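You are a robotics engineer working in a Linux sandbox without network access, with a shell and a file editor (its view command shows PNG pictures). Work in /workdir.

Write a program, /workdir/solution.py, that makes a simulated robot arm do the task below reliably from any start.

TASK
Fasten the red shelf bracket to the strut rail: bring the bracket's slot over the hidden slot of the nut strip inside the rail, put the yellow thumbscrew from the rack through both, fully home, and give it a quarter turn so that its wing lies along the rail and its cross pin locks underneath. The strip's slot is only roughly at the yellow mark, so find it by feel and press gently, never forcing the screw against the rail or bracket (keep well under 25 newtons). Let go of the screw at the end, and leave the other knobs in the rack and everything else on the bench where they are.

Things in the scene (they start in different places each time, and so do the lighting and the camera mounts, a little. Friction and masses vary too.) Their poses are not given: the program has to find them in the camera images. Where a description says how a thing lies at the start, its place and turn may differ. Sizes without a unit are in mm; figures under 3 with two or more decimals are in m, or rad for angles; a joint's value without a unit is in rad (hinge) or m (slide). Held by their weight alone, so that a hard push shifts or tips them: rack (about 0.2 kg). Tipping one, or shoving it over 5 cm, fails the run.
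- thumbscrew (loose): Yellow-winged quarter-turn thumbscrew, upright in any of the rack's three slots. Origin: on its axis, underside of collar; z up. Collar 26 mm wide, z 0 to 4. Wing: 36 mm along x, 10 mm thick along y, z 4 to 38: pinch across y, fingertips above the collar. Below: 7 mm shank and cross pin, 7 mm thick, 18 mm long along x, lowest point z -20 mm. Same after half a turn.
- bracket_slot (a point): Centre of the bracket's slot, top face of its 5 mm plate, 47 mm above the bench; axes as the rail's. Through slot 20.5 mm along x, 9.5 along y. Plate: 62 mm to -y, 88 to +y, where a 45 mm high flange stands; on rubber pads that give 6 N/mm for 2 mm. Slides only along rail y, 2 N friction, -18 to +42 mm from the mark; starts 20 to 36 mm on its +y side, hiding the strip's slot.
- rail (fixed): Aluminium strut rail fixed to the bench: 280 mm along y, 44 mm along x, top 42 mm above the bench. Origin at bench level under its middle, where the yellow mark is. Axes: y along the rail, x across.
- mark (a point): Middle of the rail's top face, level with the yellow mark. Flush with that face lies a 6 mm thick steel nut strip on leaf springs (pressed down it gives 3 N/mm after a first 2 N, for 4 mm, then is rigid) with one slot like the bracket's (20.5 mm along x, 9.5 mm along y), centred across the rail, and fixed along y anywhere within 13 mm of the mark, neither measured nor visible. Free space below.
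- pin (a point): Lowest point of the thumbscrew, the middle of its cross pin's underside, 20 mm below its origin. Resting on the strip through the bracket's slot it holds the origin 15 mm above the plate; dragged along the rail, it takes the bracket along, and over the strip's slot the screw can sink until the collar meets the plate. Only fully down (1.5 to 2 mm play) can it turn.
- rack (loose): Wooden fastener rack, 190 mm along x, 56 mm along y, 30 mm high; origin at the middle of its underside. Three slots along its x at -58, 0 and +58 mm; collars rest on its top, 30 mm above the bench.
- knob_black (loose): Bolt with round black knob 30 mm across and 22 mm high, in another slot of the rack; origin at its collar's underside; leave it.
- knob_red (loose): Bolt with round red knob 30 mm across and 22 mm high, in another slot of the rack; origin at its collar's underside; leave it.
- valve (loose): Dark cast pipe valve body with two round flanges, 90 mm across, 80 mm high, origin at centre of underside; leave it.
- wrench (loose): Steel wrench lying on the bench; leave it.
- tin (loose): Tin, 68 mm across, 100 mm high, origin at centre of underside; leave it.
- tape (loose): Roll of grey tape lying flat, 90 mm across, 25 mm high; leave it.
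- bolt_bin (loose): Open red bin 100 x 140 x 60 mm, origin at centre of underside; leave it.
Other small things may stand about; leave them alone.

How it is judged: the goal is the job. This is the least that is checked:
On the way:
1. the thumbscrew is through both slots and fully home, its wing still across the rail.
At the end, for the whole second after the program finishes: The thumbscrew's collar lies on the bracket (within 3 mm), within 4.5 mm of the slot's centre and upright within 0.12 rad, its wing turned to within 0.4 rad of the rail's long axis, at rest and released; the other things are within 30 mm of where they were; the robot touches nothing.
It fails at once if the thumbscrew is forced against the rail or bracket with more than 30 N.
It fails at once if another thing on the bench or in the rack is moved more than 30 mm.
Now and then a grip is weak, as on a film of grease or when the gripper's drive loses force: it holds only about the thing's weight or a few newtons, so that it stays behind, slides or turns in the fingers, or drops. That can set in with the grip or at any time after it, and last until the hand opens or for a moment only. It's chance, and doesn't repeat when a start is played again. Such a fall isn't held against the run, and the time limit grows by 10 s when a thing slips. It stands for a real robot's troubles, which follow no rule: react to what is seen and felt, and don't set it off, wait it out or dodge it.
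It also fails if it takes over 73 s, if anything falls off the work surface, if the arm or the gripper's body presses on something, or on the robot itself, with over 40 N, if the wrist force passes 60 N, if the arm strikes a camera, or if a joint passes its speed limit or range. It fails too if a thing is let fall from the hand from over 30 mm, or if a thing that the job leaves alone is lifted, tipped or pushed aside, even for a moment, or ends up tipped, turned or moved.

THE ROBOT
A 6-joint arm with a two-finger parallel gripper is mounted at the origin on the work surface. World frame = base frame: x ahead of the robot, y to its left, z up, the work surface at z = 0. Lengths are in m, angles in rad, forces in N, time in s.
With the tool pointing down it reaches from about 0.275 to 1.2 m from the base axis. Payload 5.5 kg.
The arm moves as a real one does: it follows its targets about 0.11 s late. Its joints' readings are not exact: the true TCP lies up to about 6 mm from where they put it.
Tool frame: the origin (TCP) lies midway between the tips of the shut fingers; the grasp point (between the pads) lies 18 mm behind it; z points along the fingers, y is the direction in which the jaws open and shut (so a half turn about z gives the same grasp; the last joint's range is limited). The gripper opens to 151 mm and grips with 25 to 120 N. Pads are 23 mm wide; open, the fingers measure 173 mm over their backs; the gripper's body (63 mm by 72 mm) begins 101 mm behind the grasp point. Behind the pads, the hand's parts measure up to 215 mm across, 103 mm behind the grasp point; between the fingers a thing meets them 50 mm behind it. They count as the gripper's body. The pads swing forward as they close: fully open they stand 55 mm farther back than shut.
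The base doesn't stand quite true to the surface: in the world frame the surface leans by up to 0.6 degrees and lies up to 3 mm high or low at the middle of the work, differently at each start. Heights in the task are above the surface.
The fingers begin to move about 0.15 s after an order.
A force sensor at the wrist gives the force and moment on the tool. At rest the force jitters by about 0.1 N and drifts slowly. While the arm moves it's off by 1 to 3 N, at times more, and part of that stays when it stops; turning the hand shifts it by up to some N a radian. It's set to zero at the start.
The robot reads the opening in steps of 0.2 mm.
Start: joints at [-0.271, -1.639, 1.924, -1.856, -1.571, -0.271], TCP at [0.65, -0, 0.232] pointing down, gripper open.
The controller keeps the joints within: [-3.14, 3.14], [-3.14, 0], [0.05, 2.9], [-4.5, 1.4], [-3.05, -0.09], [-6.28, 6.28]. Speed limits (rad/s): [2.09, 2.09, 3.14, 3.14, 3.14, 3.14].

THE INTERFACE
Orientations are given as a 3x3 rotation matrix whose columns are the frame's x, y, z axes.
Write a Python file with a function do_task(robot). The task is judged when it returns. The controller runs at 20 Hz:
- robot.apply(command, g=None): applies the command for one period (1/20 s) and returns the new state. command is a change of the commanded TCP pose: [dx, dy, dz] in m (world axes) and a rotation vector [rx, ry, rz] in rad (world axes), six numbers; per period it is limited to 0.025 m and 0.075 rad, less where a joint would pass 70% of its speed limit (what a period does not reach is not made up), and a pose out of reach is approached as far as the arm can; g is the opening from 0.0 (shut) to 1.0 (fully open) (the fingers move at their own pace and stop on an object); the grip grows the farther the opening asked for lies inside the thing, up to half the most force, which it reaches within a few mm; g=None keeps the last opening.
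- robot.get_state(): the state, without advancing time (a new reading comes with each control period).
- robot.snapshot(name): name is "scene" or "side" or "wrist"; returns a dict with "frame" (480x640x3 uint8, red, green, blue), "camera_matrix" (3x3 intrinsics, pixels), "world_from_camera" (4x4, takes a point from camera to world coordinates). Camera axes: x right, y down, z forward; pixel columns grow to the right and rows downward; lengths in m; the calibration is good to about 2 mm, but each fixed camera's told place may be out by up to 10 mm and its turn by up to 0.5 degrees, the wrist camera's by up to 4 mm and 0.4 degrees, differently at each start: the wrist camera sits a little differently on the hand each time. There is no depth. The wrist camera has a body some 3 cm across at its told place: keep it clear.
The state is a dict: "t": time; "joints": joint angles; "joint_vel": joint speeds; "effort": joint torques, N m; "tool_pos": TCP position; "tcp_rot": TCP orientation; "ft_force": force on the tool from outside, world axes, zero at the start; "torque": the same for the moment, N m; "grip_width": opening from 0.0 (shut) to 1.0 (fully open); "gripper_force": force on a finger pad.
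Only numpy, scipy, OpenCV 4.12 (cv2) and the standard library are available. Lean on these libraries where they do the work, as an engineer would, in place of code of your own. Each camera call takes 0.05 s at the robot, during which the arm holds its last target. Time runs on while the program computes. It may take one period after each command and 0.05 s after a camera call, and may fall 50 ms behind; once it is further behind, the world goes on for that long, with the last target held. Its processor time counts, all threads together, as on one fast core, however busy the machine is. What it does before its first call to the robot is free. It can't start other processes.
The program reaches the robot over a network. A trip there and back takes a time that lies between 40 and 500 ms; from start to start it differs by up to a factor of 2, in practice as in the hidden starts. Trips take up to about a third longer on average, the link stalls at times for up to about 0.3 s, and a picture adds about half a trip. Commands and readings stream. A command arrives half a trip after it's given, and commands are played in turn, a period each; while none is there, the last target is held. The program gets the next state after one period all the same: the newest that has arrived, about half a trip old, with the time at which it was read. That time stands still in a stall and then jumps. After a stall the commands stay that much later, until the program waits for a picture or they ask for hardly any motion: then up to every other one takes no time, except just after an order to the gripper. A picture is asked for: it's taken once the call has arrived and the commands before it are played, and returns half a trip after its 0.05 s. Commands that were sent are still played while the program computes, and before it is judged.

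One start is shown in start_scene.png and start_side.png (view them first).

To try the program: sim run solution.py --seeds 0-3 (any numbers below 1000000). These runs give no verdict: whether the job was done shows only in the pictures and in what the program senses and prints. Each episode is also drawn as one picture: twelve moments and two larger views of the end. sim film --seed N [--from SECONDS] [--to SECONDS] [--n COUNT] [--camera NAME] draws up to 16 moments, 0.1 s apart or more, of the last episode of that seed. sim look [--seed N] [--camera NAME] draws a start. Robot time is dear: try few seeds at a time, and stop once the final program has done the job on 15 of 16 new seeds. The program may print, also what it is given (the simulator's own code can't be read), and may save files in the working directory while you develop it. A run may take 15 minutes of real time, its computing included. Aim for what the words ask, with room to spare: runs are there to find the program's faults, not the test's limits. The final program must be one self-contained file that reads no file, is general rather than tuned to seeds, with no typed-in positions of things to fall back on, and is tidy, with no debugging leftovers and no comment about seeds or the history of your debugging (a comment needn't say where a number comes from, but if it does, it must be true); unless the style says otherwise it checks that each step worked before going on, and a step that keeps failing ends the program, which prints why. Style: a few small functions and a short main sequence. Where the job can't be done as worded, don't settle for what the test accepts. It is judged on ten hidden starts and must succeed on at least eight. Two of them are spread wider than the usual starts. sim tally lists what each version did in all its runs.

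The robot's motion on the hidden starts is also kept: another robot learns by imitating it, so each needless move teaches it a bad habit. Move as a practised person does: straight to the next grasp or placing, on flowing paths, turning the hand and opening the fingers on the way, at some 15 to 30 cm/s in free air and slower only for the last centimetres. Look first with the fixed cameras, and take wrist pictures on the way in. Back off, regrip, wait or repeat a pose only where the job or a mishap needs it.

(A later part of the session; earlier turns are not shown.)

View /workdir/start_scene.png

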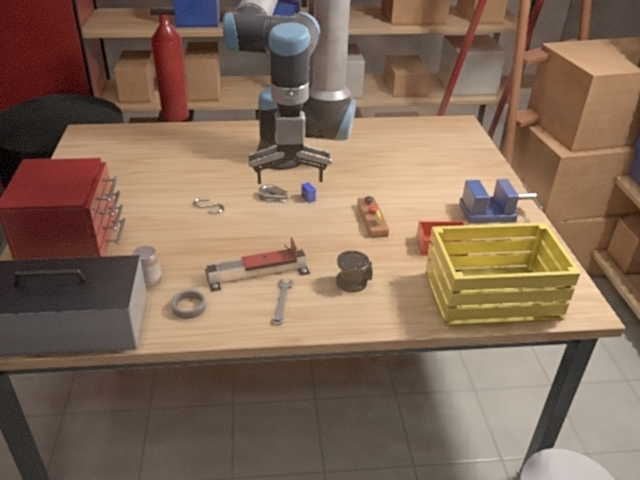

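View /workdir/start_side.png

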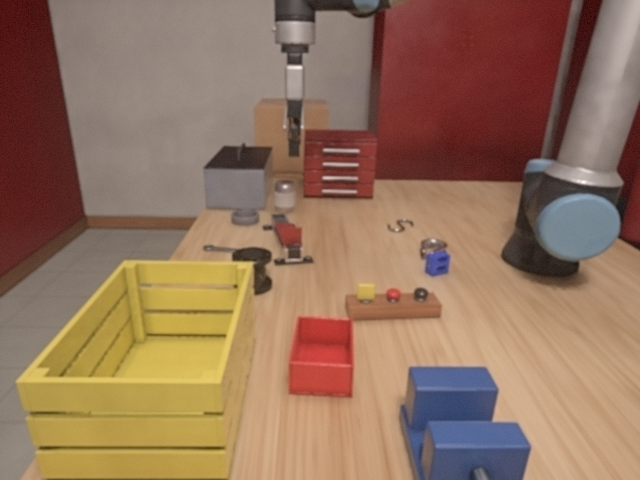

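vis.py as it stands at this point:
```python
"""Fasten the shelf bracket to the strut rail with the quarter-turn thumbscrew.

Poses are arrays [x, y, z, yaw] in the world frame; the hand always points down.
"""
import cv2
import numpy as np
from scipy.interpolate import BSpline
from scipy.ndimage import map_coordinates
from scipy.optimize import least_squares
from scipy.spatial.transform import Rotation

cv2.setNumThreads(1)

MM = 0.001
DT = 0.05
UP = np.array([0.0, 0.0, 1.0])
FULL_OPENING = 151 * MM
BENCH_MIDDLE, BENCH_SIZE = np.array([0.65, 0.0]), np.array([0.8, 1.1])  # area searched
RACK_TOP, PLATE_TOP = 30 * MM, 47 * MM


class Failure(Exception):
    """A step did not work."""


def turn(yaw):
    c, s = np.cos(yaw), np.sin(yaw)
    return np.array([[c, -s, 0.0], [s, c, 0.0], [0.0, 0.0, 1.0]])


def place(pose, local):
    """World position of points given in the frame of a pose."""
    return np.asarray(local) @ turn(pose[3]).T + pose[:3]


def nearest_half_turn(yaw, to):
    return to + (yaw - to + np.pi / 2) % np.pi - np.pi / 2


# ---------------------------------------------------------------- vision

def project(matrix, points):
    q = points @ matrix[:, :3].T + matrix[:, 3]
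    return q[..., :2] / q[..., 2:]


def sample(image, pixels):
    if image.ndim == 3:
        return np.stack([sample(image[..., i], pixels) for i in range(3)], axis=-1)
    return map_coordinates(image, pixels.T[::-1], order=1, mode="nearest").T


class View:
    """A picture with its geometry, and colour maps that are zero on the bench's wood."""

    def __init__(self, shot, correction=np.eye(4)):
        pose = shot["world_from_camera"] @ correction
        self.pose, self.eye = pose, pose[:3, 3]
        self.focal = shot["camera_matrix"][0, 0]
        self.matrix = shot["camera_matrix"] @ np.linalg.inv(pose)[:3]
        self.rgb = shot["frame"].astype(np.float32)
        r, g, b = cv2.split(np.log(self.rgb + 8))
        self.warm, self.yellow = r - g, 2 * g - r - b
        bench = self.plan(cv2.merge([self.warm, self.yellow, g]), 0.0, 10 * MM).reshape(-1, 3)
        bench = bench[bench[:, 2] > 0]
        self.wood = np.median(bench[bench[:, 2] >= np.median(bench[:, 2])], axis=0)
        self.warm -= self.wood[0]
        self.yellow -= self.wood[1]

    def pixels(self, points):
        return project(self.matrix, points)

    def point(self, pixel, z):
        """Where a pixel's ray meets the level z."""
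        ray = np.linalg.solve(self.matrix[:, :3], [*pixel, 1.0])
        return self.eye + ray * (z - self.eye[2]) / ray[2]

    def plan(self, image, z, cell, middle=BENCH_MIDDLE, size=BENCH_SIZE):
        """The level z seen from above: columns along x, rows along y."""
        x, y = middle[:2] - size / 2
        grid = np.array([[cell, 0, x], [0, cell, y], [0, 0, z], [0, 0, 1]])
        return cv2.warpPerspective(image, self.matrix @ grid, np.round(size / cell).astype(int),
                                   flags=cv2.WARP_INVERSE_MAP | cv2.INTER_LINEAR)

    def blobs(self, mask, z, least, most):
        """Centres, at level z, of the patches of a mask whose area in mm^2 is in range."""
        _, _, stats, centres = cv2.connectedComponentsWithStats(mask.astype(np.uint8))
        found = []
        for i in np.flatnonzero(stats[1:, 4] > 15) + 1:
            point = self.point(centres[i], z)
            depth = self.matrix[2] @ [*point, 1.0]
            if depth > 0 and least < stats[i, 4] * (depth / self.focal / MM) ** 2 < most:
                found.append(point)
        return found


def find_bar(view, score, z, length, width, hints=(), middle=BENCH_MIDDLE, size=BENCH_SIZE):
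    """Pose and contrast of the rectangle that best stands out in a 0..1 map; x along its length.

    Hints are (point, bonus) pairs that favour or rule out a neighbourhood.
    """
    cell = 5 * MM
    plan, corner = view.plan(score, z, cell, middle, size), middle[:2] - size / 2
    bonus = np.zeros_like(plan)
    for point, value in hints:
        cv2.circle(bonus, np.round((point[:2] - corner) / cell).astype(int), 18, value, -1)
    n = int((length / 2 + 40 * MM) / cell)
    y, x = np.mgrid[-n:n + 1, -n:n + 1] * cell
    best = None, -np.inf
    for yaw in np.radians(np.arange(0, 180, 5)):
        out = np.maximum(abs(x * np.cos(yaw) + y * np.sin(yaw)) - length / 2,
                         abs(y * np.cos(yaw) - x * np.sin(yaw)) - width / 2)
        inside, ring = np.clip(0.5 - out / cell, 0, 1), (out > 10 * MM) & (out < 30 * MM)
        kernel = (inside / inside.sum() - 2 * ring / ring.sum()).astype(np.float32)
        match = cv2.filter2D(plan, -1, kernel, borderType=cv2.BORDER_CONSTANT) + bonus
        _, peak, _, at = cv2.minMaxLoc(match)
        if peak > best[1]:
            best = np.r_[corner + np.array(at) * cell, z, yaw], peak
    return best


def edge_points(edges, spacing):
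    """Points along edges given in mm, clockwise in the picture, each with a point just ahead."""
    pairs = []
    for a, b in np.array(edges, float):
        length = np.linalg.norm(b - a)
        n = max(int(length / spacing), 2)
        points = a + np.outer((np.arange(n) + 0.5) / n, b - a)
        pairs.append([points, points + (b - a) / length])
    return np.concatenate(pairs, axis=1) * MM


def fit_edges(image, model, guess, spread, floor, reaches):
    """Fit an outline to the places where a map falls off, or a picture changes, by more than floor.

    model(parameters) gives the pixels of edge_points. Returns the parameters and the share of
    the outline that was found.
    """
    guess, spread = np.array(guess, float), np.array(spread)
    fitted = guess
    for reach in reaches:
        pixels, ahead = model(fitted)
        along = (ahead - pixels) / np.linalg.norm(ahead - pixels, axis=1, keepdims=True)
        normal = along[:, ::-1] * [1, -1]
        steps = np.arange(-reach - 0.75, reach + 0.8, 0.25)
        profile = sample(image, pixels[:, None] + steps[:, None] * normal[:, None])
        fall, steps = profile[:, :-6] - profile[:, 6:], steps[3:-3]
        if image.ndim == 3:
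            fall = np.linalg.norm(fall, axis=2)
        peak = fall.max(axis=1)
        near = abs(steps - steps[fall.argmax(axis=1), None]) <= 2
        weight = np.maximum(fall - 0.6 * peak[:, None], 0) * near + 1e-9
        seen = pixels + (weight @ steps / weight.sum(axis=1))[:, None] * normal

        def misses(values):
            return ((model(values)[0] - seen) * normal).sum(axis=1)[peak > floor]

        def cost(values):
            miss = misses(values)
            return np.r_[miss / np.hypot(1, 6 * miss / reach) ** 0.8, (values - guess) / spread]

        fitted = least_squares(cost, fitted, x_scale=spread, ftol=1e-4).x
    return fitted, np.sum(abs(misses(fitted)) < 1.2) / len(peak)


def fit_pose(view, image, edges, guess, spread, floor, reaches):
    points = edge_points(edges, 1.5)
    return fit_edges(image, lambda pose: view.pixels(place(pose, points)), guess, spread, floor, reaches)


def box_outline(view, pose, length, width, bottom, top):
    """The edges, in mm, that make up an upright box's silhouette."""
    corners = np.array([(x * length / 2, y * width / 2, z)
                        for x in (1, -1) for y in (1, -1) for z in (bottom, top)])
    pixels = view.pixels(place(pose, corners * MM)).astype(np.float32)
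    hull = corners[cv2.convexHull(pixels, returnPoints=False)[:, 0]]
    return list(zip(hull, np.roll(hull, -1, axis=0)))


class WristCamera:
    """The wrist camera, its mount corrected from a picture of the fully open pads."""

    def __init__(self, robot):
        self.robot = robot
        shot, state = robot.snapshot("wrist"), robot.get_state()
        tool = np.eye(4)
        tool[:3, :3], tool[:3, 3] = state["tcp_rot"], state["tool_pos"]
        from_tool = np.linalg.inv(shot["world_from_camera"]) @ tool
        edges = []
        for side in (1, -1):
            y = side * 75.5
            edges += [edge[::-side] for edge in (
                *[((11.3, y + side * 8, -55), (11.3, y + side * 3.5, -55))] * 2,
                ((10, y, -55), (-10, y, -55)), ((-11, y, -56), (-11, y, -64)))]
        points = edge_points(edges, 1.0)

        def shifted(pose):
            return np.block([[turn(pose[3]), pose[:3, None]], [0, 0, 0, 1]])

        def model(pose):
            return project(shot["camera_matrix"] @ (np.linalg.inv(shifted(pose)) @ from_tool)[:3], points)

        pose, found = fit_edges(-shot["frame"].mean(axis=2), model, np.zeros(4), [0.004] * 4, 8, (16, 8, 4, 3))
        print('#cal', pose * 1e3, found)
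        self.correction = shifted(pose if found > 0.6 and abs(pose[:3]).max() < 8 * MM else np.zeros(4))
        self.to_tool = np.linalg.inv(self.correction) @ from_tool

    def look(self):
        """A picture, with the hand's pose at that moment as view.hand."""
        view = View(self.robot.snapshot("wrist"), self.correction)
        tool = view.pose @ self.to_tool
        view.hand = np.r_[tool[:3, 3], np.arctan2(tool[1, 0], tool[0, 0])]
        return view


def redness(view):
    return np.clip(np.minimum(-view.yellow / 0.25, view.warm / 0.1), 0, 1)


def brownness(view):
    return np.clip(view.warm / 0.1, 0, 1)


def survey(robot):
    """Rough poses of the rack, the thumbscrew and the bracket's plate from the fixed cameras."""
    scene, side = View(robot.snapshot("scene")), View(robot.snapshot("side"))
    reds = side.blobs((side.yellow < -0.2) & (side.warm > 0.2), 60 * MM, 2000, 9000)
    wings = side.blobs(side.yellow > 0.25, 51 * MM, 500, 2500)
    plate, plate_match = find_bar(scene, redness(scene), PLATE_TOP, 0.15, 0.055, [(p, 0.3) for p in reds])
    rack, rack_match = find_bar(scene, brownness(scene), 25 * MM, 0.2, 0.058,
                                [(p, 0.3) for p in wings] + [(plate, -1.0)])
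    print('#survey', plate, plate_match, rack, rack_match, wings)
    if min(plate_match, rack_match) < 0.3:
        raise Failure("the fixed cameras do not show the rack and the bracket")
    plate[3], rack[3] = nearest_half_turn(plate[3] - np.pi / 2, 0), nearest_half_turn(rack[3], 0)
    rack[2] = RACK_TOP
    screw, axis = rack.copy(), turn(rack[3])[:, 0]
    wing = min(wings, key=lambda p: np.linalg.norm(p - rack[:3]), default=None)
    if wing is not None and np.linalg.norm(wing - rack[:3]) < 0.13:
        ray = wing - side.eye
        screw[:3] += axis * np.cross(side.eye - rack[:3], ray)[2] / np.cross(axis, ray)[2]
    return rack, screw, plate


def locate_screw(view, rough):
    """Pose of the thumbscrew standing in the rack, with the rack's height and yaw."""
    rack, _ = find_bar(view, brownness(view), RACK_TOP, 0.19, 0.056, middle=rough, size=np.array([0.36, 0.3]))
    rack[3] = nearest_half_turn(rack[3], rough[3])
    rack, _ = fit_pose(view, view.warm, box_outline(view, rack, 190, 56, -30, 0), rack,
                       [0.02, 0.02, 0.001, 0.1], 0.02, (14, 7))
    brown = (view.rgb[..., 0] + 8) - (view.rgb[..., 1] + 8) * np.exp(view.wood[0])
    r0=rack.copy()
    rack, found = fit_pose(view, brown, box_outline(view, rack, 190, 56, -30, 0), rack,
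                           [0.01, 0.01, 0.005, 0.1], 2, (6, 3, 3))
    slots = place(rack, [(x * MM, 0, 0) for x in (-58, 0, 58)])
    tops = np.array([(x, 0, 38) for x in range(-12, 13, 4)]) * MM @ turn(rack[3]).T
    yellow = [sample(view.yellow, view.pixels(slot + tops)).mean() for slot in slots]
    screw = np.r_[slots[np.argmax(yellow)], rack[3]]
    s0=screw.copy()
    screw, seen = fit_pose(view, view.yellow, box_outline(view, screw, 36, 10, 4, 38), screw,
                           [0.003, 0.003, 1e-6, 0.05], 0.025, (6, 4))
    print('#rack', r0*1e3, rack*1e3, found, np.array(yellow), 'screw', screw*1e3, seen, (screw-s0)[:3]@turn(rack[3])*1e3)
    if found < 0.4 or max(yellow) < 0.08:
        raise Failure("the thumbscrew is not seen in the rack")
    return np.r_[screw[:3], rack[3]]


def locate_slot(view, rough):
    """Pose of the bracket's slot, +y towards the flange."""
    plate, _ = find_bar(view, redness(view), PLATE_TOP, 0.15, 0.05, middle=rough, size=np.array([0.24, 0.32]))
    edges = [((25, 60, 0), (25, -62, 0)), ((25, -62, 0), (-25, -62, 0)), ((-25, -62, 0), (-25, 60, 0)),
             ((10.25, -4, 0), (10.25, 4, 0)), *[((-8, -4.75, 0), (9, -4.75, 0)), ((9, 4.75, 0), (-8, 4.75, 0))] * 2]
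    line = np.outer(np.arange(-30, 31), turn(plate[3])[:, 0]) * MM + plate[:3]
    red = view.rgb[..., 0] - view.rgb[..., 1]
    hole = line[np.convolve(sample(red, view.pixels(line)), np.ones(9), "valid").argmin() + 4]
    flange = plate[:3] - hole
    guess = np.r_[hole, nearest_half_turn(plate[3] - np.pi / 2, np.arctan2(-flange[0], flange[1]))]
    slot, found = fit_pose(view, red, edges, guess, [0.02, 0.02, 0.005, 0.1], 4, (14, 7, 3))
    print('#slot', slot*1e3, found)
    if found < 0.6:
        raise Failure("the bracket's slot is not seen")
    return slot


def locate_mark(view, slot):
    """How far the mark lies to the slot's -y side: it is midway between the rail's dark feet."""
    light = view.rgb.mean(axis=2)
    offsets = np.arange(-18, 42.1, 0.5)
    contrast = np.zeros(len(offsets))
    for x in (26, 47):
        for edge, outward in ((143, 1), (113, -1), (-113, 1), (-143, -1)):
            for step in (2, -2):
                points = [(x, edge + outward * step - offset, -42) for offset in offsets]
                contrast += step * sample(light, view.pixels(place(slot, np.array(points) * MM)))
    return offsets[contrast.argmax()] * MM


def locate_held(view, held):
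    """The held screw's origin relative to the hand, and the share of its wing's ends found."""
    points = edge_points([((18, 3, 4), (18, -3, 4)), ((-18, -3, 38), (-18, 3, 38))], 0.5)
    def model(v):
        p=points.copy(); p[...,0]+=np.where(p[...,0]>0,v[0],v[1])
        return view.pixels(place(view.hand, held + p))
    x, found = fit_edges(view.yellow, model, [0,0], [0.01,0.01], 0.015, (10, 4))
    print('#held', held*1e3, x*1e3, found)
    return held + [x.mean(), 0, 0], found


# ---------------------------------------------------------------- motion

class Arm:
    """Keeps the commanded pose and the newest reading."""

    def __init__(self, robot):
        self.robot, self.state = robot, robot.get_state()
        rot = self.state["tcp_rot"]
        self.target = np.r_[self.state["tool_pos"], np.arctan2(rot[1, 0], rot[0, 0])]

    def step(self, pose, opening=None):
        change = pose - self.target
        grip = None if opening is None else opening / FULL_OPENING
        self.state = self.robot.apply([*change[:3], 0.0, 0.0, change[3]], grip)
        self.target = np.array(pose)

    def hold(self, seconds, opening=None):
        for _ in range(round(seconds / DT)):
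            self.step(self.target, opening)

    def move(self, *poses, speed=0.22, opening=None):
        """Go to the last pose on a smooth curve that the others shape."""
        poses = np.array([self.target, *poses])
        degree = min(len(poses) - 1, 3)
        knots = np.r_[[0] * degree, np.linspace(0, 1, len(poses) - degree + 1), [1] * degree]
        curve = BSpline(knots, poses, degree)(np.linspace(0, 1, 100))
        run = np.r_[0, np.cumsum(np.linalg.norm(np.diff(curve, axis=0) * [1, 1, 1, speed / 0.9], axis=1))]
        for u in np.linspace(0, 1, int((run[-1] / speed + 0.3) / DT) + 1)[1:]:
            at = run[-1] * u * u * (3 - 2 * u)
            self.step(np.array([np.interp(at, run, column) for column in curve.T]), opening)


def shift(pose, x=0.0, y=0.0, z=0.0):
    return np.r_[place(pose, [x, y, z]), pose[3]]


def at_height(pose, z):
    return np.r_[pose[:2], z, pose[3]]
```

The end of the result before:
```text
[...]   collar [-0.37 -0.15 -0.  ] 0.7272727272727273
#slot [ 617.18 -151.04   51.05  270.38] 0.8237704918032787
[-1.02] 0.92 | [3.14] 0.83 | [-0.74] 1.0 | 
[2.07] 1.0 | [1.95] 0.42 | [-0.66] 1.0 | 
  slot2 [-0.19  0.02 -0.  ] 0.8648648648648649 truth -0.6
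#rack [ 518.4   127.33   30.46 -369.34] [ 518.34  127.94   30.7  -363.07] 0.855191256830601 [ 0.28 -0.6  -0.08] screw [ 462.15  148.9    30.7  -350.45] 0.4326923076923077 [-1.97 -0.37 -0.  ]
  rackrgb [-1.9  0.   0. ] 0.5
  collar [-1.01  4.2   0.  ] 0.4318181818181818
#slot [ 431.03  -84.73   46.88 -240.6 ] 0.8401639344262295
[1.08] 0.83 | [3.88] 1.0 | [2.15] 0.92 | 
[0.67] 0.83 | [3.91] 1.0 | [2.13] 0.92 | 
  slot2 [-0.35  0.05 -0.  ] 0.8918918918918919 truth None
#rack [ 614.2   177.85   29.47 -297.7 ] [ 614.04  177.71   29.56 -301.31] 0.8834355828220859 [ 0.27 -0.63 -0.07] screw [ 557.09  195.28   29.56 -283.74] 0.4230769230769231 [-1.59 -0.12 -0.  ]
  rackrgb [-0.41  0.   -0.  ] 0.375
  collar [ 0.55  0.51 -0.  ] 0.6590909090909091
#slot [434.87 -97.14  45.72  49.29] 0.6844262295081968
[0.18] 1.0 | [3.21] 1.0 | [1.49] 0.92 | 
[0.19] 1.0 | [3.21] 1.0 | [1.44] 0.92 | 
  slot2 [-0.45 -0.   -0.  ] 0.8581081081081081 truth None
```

```bash
cd /workdir; python3 - <<'E'
s=open('vis.py').read()
a=s.index('def locate_screw'); b=s.index('def locate_slot')
s=s[:a]+'''def locate_rack(view, rough):
    """Pose of the middle of the rack's top face."""
    rack, _ = find_bar(view, brownness(view), RACK_TOP, 0.19, 0.056, middle=rough, size=np.array([0.36, 0.3]))
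    rack[3] = nearest_half_turn(rack[3], rough[3])
    rack, _ = fit_pose(view, view.warm, box_outline(view, rack, 190, 56, -30, 0), rack,
                       [0.02, 0.02, 0.001, 0.1], 0.02, (14, 7))
    brown = view.rgb[..., 0] + 8 - (view.rgb[..., 1] + 8) * np.exp(view.wood[0])
    rack, found = fit_pose(view, brown, box_outline(view, rack, 190, 56, -30, 0), rack,
                           [0.01, 0.01, 0.005, 0.1], 2, (6, 3, 3))
    print('#rack', rack*1e3, found)
    if found < 0.4:
        raise Failure("the rack is not seen")
    return rack


def wing_yellowness(view, screw):
    top = np.array([(x, 0, 38) for x in range(-12, 13, 4)]) * MM
    return np.median(sample(view.yellow, view.pixels(place(screw, top))))


def screw_in_rack(view, rack):
    """Pose of the thumbscrew if it stands in one of the rack's slots, else None."""
    slots = [shift(rack, x=x * MM) for x in (-58, 0, 58)]
    screw = max(slots, key=lambda slot: wing_yellowness(view, slot))
    print('#yellow', np.array([wing_yellowness(view, s) for s in slots]))
    return screw if wing_yellowness(view, screw) > 0.08 else None


'''+s[b:]
a=s.index('def locate_held')
s=s[:a]+'''def locate_held(view):
    """The held screw's origin relative to the hand, from the two ends of its wing."""
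    ends = edge_points([((16.4, 2.5, 4), (16.4, -2.5, 4)), ((-16.4, -2.5, 38), (-16.4, 2.5, 38))], 0.5)

    def model(values):
        return view.pixels(place(view.hand, HELD + ends + [values[0], 0, 0]))

    rough, _ = fit_edges(view.yellow, model, [0], [0.02], 0.02, (24, 10))
    (along,), found = fit_edges(view.rgb, model, rough, [0.01], 8, (6, 4))
    print('#held', rough*1e3, along*1e3, found, wing_yellowness(view, shift(view.hand, *HELD)))
    if abs(along) < 2 * MM:
        return HELD + [along, 0, 0]
    return HELD - [0, 0, abs(along) / 0.45]


# ---------------------------------------------------------------- motion

class Arm:
    """Keeps the commanded pose and the newest reading."""

    def __init__(self, robot):
        self.robot, self.state = robot, robot.get_state()
        rot = self.state["tcp_rot"]
        self.target = np.r_[self.state["tool_pos"], np.arctan2(rot[1, 0], rot[0, 0])]
        self.wrenches = []

    @property
    def position(self):
        return self.state["tool_pos"]

    @property
    def opening(self):
        return self.state["grip_width"] * FULL_OPENING

    def step(self, pose, opening=None):
        change = pose - self.target
        grip = None if opening is None else opening / FULL_OPENING
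        self.state = self.robot.apply([*change[:3], 0.0, 0.0, change[3]], grip)
        self.target = np.array(pose)
        self.wrenches.append(np.r_[self.state["ft_force"], self.state["torque"]])

    def wait(self, done, opening=None, seconds=2.0):
        """Hold the pose until done(); False if the time runs out first."""
        for _ in range(round(seconds / DT)):
            self.step(self.target, opening)
            if done():
                return True
        return False

    def move(self, *poses, speed=0.22, opening=None, check=None):
        """Go to the last pose on a smooth curve that the others shape, calling check() on the way."""
        poses = np.array([self.target, *poses])
        degree = min(len(poses) - 1, 3)
        knots = np.r_[[0] * degree, np.linspace(0, 1, len(poses) - degree + 1), [1] * degree]
        curve = BSpline(knots, poses, degree)(np.linspace(0, 1, 100))
        run = np.r_[0, np.cumsum(np.linalg.norm(np.diff(curve, axis=0) * [1, 1, 1, speed / 0.9], axis=1))]
        for u in np.linspace(0, 1, int((run[-1] / speed + 0.3) / DT) + 1)[1:]:
            at = run[-1] * u * u * (3 - 2 * u)
            self.step(np.array([np.interp(at, run, column) for column in curve.T]), opening)
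            if check:
                check()

    def check_holding(self):
        if self.opening < 3 * MM:
            raise Failure("the thumbscrew slipped out of the fingers")


class Feel:
    """Gentle moves in contact, in the rail's axes.

    The readings come late, so the target never runs more than a few millimetres ahead of the
    position last read: that bounds the force whatever the delay.
    """

    def __init__(self, arm, yaw):
        self.arm, self.axes = arm, turn(yaw)
        arm.wait(lambda: np.linalg.norm(arm.position - arm.target[:3]) < 1.0 * MM)
        self.zero = np.mean(arm.wrenches[-2:], axis=0)

    def force(self):
        """Force on the screw; sideways it is taken from the moment, which is much steadier."""
        force, moment = (self.arm.wrenches[-1] - self.zero).reshape(2, 3) @ self.axes
        return np.array([-moment[1] / SENSOR_TO_PIN, moment[0] / SENSOR_TO_PIN, force[2]])

    def give(self):
        """A small sideways step that yields to the sideways force."""
        side = self.force() * [1, 1, 0]
        return self.axes @ np.clip(0.02 * MM * (side - np.clip(side, -1, 1)), -0.15 * MM, 0.15 * MM)

    def step(self, change, yaw=0.0):
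        self.arm.step(self.arm.target + np.r_[change, yaw])
        self.arm.check_holding()

    def press(self, lowest):
        """Sink until something carries the screw, and lean on it with PRESS newtons."""
        arm = self.arm
        for _ in range(200):
            load = self.force()[2]
            lead = ARM_GIVE * load + (PRESS - load) / STRIP_STIFFNESS
            if load > 0.75 * PRESS:
                self.step(UP * (arm.position[2] - lead - arm.target[2]))
                return
            sink = np.clip(arm.target[2] - (arm.position[2] - 1.3 * lead), 0, 0.7 * MM)
            self.step(self.give() - UP * sink)
            if arm.position[2] < lowest:
                break
        raise Failure("pressing down met nothing")

    def slide(self, direction, distance, lead, resistance):
        """Slide until the load vanishes, then by lead more. False if that never happens."""
        arm, way = self.arm, self.axes @ direction
        end = arm.target[:3] @ way + distance
        for _ in range(400):
            force, here, aim = self.force(), arm.position @ way, arm.target[:3] @ way
            if force[2] < 0.5 * PRESS:
                arm.move(arm.target + np.r_[way * (min(here + lead, end) - aim), 0])
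                return True
            if -force @ direction > resistance or here > end - 0.7 * MM:
                self.step(way * (here - aim))
                return False
            self.step(way * np.clip(min(here + 1.2 * lead, end) - aim, 0, 0.22 * lead))
        return False


# ---------------------------------------------------------------- the job

def grip(arm):
    arm.wait(lambda: np.linalg.norm(arm.position - arm.target[:3]) < 2 * MM)
    arm.wait(lambda: arm.opening < 3 * MM or arm.opening < 12 * MM and arm.state["gripper_force"] > 20, opening=0.0)
    if not 3 * MM < arm.opening < 14 * MM:
        raise Failure("the fingers did not close on the wing")


def pick(arm, camera, rack, screw):
    """Look at the rack on the way in and grasp the wing. Returns the rack's pose."""
    ahead = np.clip((rack - screw)[:3] @ turn(rack[3])[:, 0], 0, 0.05)
    arm.move(at_height(shift(screw, x=ahead), LOOK_HEIGHT), opening=110 * MM)
    view = camera.look()
    rack = locate_rack(view, rack)
    screw = screw_in_rack(view, rack)
    if screw is None:
        raise Failure("the thumbscrew is not in the rack")
    grasp = shift(screw, x=0.5*MM, z=GRASP_HEIGHT)
    arm.move(shift(grasp, z=0.07), shift(grasp, z=0.04), grasp, speed=0.17, opening=28 * MM)
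    grip(arm)
    return rack


def carry(arm, camera, plate):
    """Take the screw over the flange to just above the bracket's slot."""
    look = at_height(shift(plate, x=-25 * MM, y=-13 * MM), LOOK_HEIGHT)
    arm.move(shift(arm.target, z=0.07), at_height(arm.target, 0.16), at_height(look, 0.16), look,
             check=arm.check_holding)
    view = camera.look()
    slot, held = locate_slot(view, plate), locate_held(view)
    to_mark = locate_mark(view, slot)
    above = shift(slot, *(-held + (PIN + 5 * MM) * UP))
    arm.move(shift(above, z=0.02), above, speed=0.13, check=arm.check_holding)
    return slot, held, to_mark


def insert(arm, slot, held, to_mark):
    """Put the pin through the bracket, drag it along the strip to the hidden slot and sink home."""
    feel = Feel(arm, slot[3])
    rel = lambda: ((arm.position - slot[:3]) @ feel.axes * 1e3, feel.force(), round(arm.state['t'],2))
    def height():
        return arm.position[2] + held[2] - slot[2]

    lowest = slot[2] - 2 * MM
    feel.press(lowest)
    print('#first', *rel(), 'mark', to_mark*1e3)
    for sweep in (2.5, -5, 7, -9):
        if height() < PIN - 3.2 * MM:
            break
        feel.slide(np.array([np.sign(sweep), 0, 0]), abs(sweep) * MM, 1.2 * MM, 5)
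        feel.press(lowest)
        print('#sweep', *rel())
    else:
        raise Failure("the pin did not enter the bracket's slot")
    PROBE(arm, feel, slot, held)
    for _ in range(6):
        along = (arm.target - slot)[:3] @ feel.axes[:, 1]
        left = along + to_mark + 16 * MM
        if left > 2 * MM and not feel.slide(np.array([0, -1, 0]), left, 2.6 * MM, 12):
            print('#end', *rel())
        print('#dip', *rel())
        feel.press(lowest)
        print('#down', *rel())
        if arm.position[2] - slot[2] < 12 * MM:
            return feel
    raise Failure("the strip's slot was not found")


def lock(arm, feel, held, yaw):
    """Turn the screw about its own axis, easing the pressure, then let go and rise."""
    start = arm.target[3]
    done = 0.0
    for u in np.linspace(0, 1, 36)[1:]:
        more = u * u * (3 - 2 * u) - done
        done += more
        swing = (turn(arm.target[3]) - turn(arm.target[3] + more * (yaw - start))) @ held
        feel.step(swing + feel.give() + UP * 0.1 * MM * (u < 0.2), more * (yaw - start))
    print('#turned', feel.force(), arm.state['t'])
    arm.wait(lambda: arm.opening > 20 * MM, opening=45 * MM)
    screw = shift(arm.target, *held)
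    arm.move(shift(arm.target, z=0.07))
    return screw


def do_task(robot):
    arm, camera = Arm(robot), WristCamera(robot)
    rough_rack, screw, plate = survey(robot)
    rack = pick(arm, camera, rough_rack, screw)
    plate[:2] += (rack - rough_rack)[:2]
    slot, held, to_mark = carry(arm, camera, plate)
    feel = insert(arm, slot, held, to_mark)
    screw = lock(arm, feel, held, slot[3] + np.pi / 2)
    view = camera.look()
    screw[2] = slot[2]
    seen, found = fit_pose(view, view.yellow, box_outline(view, screw, 35, 10, 4, 38), screw,
                           [0.01, 0.01, 1e-6, 0.3], 0.05, (12, 6, 4))
    print('#final', (seen - screw) * 1e3, found, wing_yellowness(view, screw))
'''
s=s.replace('''RACK_TOP, PLATE_TOP = 30 * MM, 47 * MM
''','''RACK_TOP, PLATE_TOP = 30 * MM, 47 * MM
PIN = 20 * MM                         # the screw's lowest point below its origin
LOOK_HEIGHT = 140 * MM                # TCP height for wrist pictures
GRASP_HEIGHT = 9 * MM                 # TCP above the screw's origin as the fingers close
HELD = np.array([0, 0, -7.6 * MM])    # the screw's origin from the TCP once they have
PRESS = 6.0                           # N on the screw while feeling
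STRIP_STIFFNESS = 3.0 / MM            # N/m
ARM_GIVE = MM / 12                    # m/N
SENSOR_TO_PIN = 0.43                  # lever of a sideways force about the wrist sensor
''')
s=s.replace('''def nearest_half_turn''','''def shift(pose, x=0.0, y=0.0, z=0.0):
    return np.r_[place(pose, [x, y, z]), pose[3]]


def at_height(pose, z):
    return np.r_[pose[:2], z, pose[3]]


def nearest_half_turn''')
open('work.py','w').write(s)
E
cat > ex.py <<'E'

def PROBE(arm,feel,slot,held):
    z=arm.target.copy(); arm.move(shift(z,z=.0015)); xs=[]
    for d in(1,-1):
        for _ in range(40):
            if -feel.force()[0]*d>2: break
            arm.step(shift(arm.target,x=d*.00015))
        arm.wait(lambda:False,seconds=.3)
        xs.append(((arm.position-slot[:3])@feel.axes[:,0]*1e3,feel.force()[0]))
        arm.move(shift(z,z=.0015))
    c=[x+f*.12 for x,f in xs]
    print('#probe',np.array(xs).ravel(),'true held x',-np.mean(c).round(2),'est',held[0]*1e3)
    arm.move(z); arm.wait(lambda:False,seconds=.3)
E
cat work.py ex.py rec.py > dev.py; sim run dev.py --seeds 2-7 | grep -v 'drawn\|#cal'
```

```text
seed 2: ran (19.55 s, 0.1 s of it while the program computed)
  peaks (forces smoothed over 0.04 s; joint_speed as a share of its limit): {'wrist_N': 9.28, 'joint_speed': 0.42}
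  printed:
    #survey [ 0.45 -0.07  0.05  1.31] 1.1195313930511475 [0.54 0.13 0.03 2.79] 0.8452734351158142 [array([0.48, 0.17, 0.05])]
    #rack [ 518.32  127.73   30.94 -365.29] 0.855191256830601
    #yellow [ 0.28 -0.75 -0.08]
    #slot [ 430.39  -85.01   45.92 -240.64] 1.0
    #held [-0.16] -0.22543853123633942 0.8 0.23615675
    #first [ 0.39 -0.05 23.26] [-1.15  0.5   6.26] 7.55 mark 29.0
    #probe [ 1.97 -4.35 -1.75  4.93] true held x -0.14 est -0.22543853123633942
    #dip [  0.19 -23.43  22.82] [0.3  1.97 1.09] 13.55
    #down [  0.29 -23.66   8.7 ] [-1.7   1.87  7.36] 15.15
    #turned [-0.54  1.68  4.4 ] 16.7917
    #final [ 0.53 -0.77 -0.   -3.35] 0.6764705882352942 0.23347607
    log 733125
seed 3: ran (20.39 s, 0.26 s of it while the program computed)
  peaks (forces smoothed over 0.04 s; joint_speed as a share of its limit): {'wrist_N': 9.03, 'joint_speed': 0.42}
  printed:
    #survey [ 0.46 -0.09  0.05  1.66] 1.0776686668395996 [0.64 0.16 0.03 2.88] 1.0193058252334595 [array([0.56, 0.19, 0.05])]
    #rack [ 614.    177.87   29.43 -299.6 ] 0.9233128834355828
    #yellow [ 0.27 -0.74 -0.07]
    #slot [433.77 -97.66  44.53  49.23] 1.0
    #held [-0.07] -0.5132629116988511 1.0 0.1986126
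    #first [ 0.67 -0.12 21.88] [-0.94  0.79  6.43] 8.34 mark 21.5
    #probe [ 2.22 -4.96 -1.57  4.68] true held x -0.31 est -0.5132629116988511
    #dip [  0.44 -23.83  21.48] [0.14 1.98 1.07] 14.4
    #down [  0.56 -24.05   7.52] [-1.76  1.85  7.41] 16.15
    #turned [-1.05  1.56  5.34] 17.9
    #final [ -0.19   0.49  -0.   -14.12] 0.6274509803921569 0.25369725
    log f012e3
seed 4: ran (22.15 s, 0.27 s of it while the program computed)
  peaks (forces smoothed over 0.04 s; joint_speed as a share of its limit): {'wrist_N': 8.69, 'joint_speed': 0.42}
  printed:
    #survey [ 0.54 -0.15  0.05  1.31] 1.0033864974975586 [0.6  0.09 0.03 0.17] 0.7081502079963684 []
    #rack [607.42  94.08  34.95 156.87] 0.9969325153374233
    #yellow [-0.1   0.2  -0.68]
    #slot [ 566.1  -149.32   51.24 -247.24] 1.0
    #held [-0.1] 0.07591941939275518 0.95 0.10564443
    #first [ 0.12 -0.06 24.46] [-0.97  0.32  6.32] 7.35 mark 29.500000000000004
    #sweep [ 2.17 -0.09 24.42] [-3.74 -0.16  6.59] 7.95
    #sweep [-0.91 -0.13 24.39] [0.61 0.38 6.49] 9.4
    #probe [ 2.38 -4.63 -1.3   4.01] true held x -0.5 est 0.07591941939275518
    #dip [ -0.96 -33.19  24.46] [1.89 2.04 1.48] 16.25
    #down [ -0.82 -33.42  10.02] [-1.47  1.8   8.24] 17.95
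    #turned [-0.35  1.35  4.38] 19.7
    #final [-0.28 -1.06 -0.    2.46] 0.7058823529411765 0.20929982
    log 357516
seed 5: ran (21.28 s, 0.2 s of it while the program computed)
  peaks (forces smoothed over 0.04 s; joint_speed as a share of its limit): {'wrist_N': 9.28, 'joint_speed': 0.42}
  printed:
    #survey [ 0.67 -0.13  0.05  1.48] 1.1936414241790771 [0.42 0.28 0.03 0.09] 0.7991393804550171 [array([0.35, 0.29, 0.05])]
    #rack [409.03 299.72  32.44 189.86] 0.6226993865030674
    #yellow [ 0.31 -0.75 -0.05]
    #slot [ 662.98 -125.52   46.81 -122.71] 1.0
    #held [-0.55] -0.33105256906514036 0.5 0.23480292
    #first [ 0.49 -0.05 24.13] [-0.84  0.32  6.02] 9.34 mark 20.0
    #probe [ 2.54 -4.82 -1.15  3.8 ] true held x -0.63 est -0.33105256906514036
    #dip [  0.29 -24.49  23.65] [0.15 1.95 1.38] 15.43
    #down [  0.47 -24.8    9.22] [-1.45  1.88  7.93] 17.09
    #turned [-0.77  1.32  4.12] 18.8333
    #final [ 0.16 -0.54 -0.    4.23] 0.7549019607843137 0.31136733
    log 81a6e7
seed 6: ran (21.87 s, 0.14 s of it while the program computed)
  peaks (forces smoothed over 0.04 s; joint_speed as a share of its limit): {'wrist_N': 9.79, 'joint_speed': 0.42}
  printed:
    #survey [ 0.45 -0.07  0.05  1.48] 1.1468912363052368 [0.47 0.27 0.03 3.05] 0.6307873725891113 [array([0.42, 0.28, 0.05])]
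    #rack [478.48 279.77  35.7  -86.24] 0.843558282208589
    #yellow [ 0.24 -0.04 -0.69]
    #slot [440.49 -74.88  52.19 -73.38] 1.0
    #held [2.11] 2.0569716106050224 0.5 0.25139463
    #first [ 0.17 -0.06 22.64] [-0.82  0.69  5.68] 8.83 mark 35.50000000000001
    #probe [ 3.11 -4.26 -0.48  4.01] true held x -1.3 est 0.0
    #dip [  0.04 -33.35  22.25] [0.83 2.02 0.77] 15.88
    #down [  0.14 -33.44   7.84] [-2.1   1.82  8.35] 17.58
    #turned [-0.81  1.58  3.93] 19.3333
    #final [ 0.02 -1.74 -0.   23.92] 0.6862745098039216 0.32218918
    log 284fb4
seed 7: stopped at 17.97 s: the program stopped with an error, or used up its computing time (17.97 s, 0.28 s of it while the program computed)
  peaks (forces smoothed over 0.04 s; joint_speed as a share of its limit): {'wrist_N': 20.65, 'joint_speed': 0.26}
  printed:
    Traceback (most recent call last):
      File "/workdir/dev.py", line 566, in do_task
        try: _task(r)
             ~~~~~^^^
      File "/workdir/dev.py", line 534, in do_task
        feel = insert(arm, slot, held, to_mark)
      File "/workdir/dev.py", line 509, in insert
        raise Failure("the strip's slot was not found")
    program.Failure: the strip's slot was not found
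    #survey [ 0.65 -0.1   0.05  1.4 ] 1.1822545528411865 [0.41 0.26 0.03 0.09] 0.8265710473060608 [array([0.35, 0.24, 0.05])]
    #rack [399.74 251.98  32.48 102.87] 0.855191256830601
    #yellow [ 0.34 -0.76 -0.04]
    #slot [ 655.17 -115.65   49.08 -157.62] 1.0
    #held [3.69] 4.163050112563651 0.5 0.3280145
    #first [ 0.16 -0.04 29.97] [-1.18  0.31  6.04] 9.58 mark 24.0
    #probe [ 1.59 -4.13 -2.14  4.69] true held x 0.24 est 0.0
    #dip [ -0.05 -14.86  29.59] [0.14 1.98 0.94] 14.83
    #down [  0.15 -15.08  15.59] [-1.64  1.83  8.08] 16.48
    #end [  0.26 -18.48  15.67] [-0.7  16.13  9.73] 17.08
    #dip [  0.26 -18.48  15.67] [-0.7  16.13  9.73] 17.08
    #down [  0.25 -18.7   15.65] [-0.61 18.29 10.42] 17.13
    #end [  0.26 -18.67  15.63] [-0.64 18.09 10.83] 17.18
    #dip [  0.26 -18.67  15.63] [-0.64 18.09 10.83] 17.18
    #down [  0.27 -18.11  15.7 ] [-0.58 11.18  9.47] 17.23
    #dip [  0.11 -18.66  16.28] [ 1.28 16.79  5.28] 17.68
    #down [  0.1  -18.67  16.28] [ 1.28 16.78  5.37] 17.73
    #end [  0.11 -18.67  16.29] [ 1.3  16.77  5.18] 17.78
    #dip [  0.11 -18.67  16.29] [ 1.3  16.77  5.18] 17.78
    #down [  0.11 -18.67  16.25] [ 0.83 16.88  6.26] 17.83
    #end [  0.16 -18.51  16.04] [-0.16 16.07  8.37] 17.88
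    #dip [  0.16 -18.51  16.04] [-0.16 16.07  8.37] 17.88
    #down [  0.18 -18.15  15.87] [-0.79 11.71  9.3 ] 17.93
    log 4f9246
6 run
```

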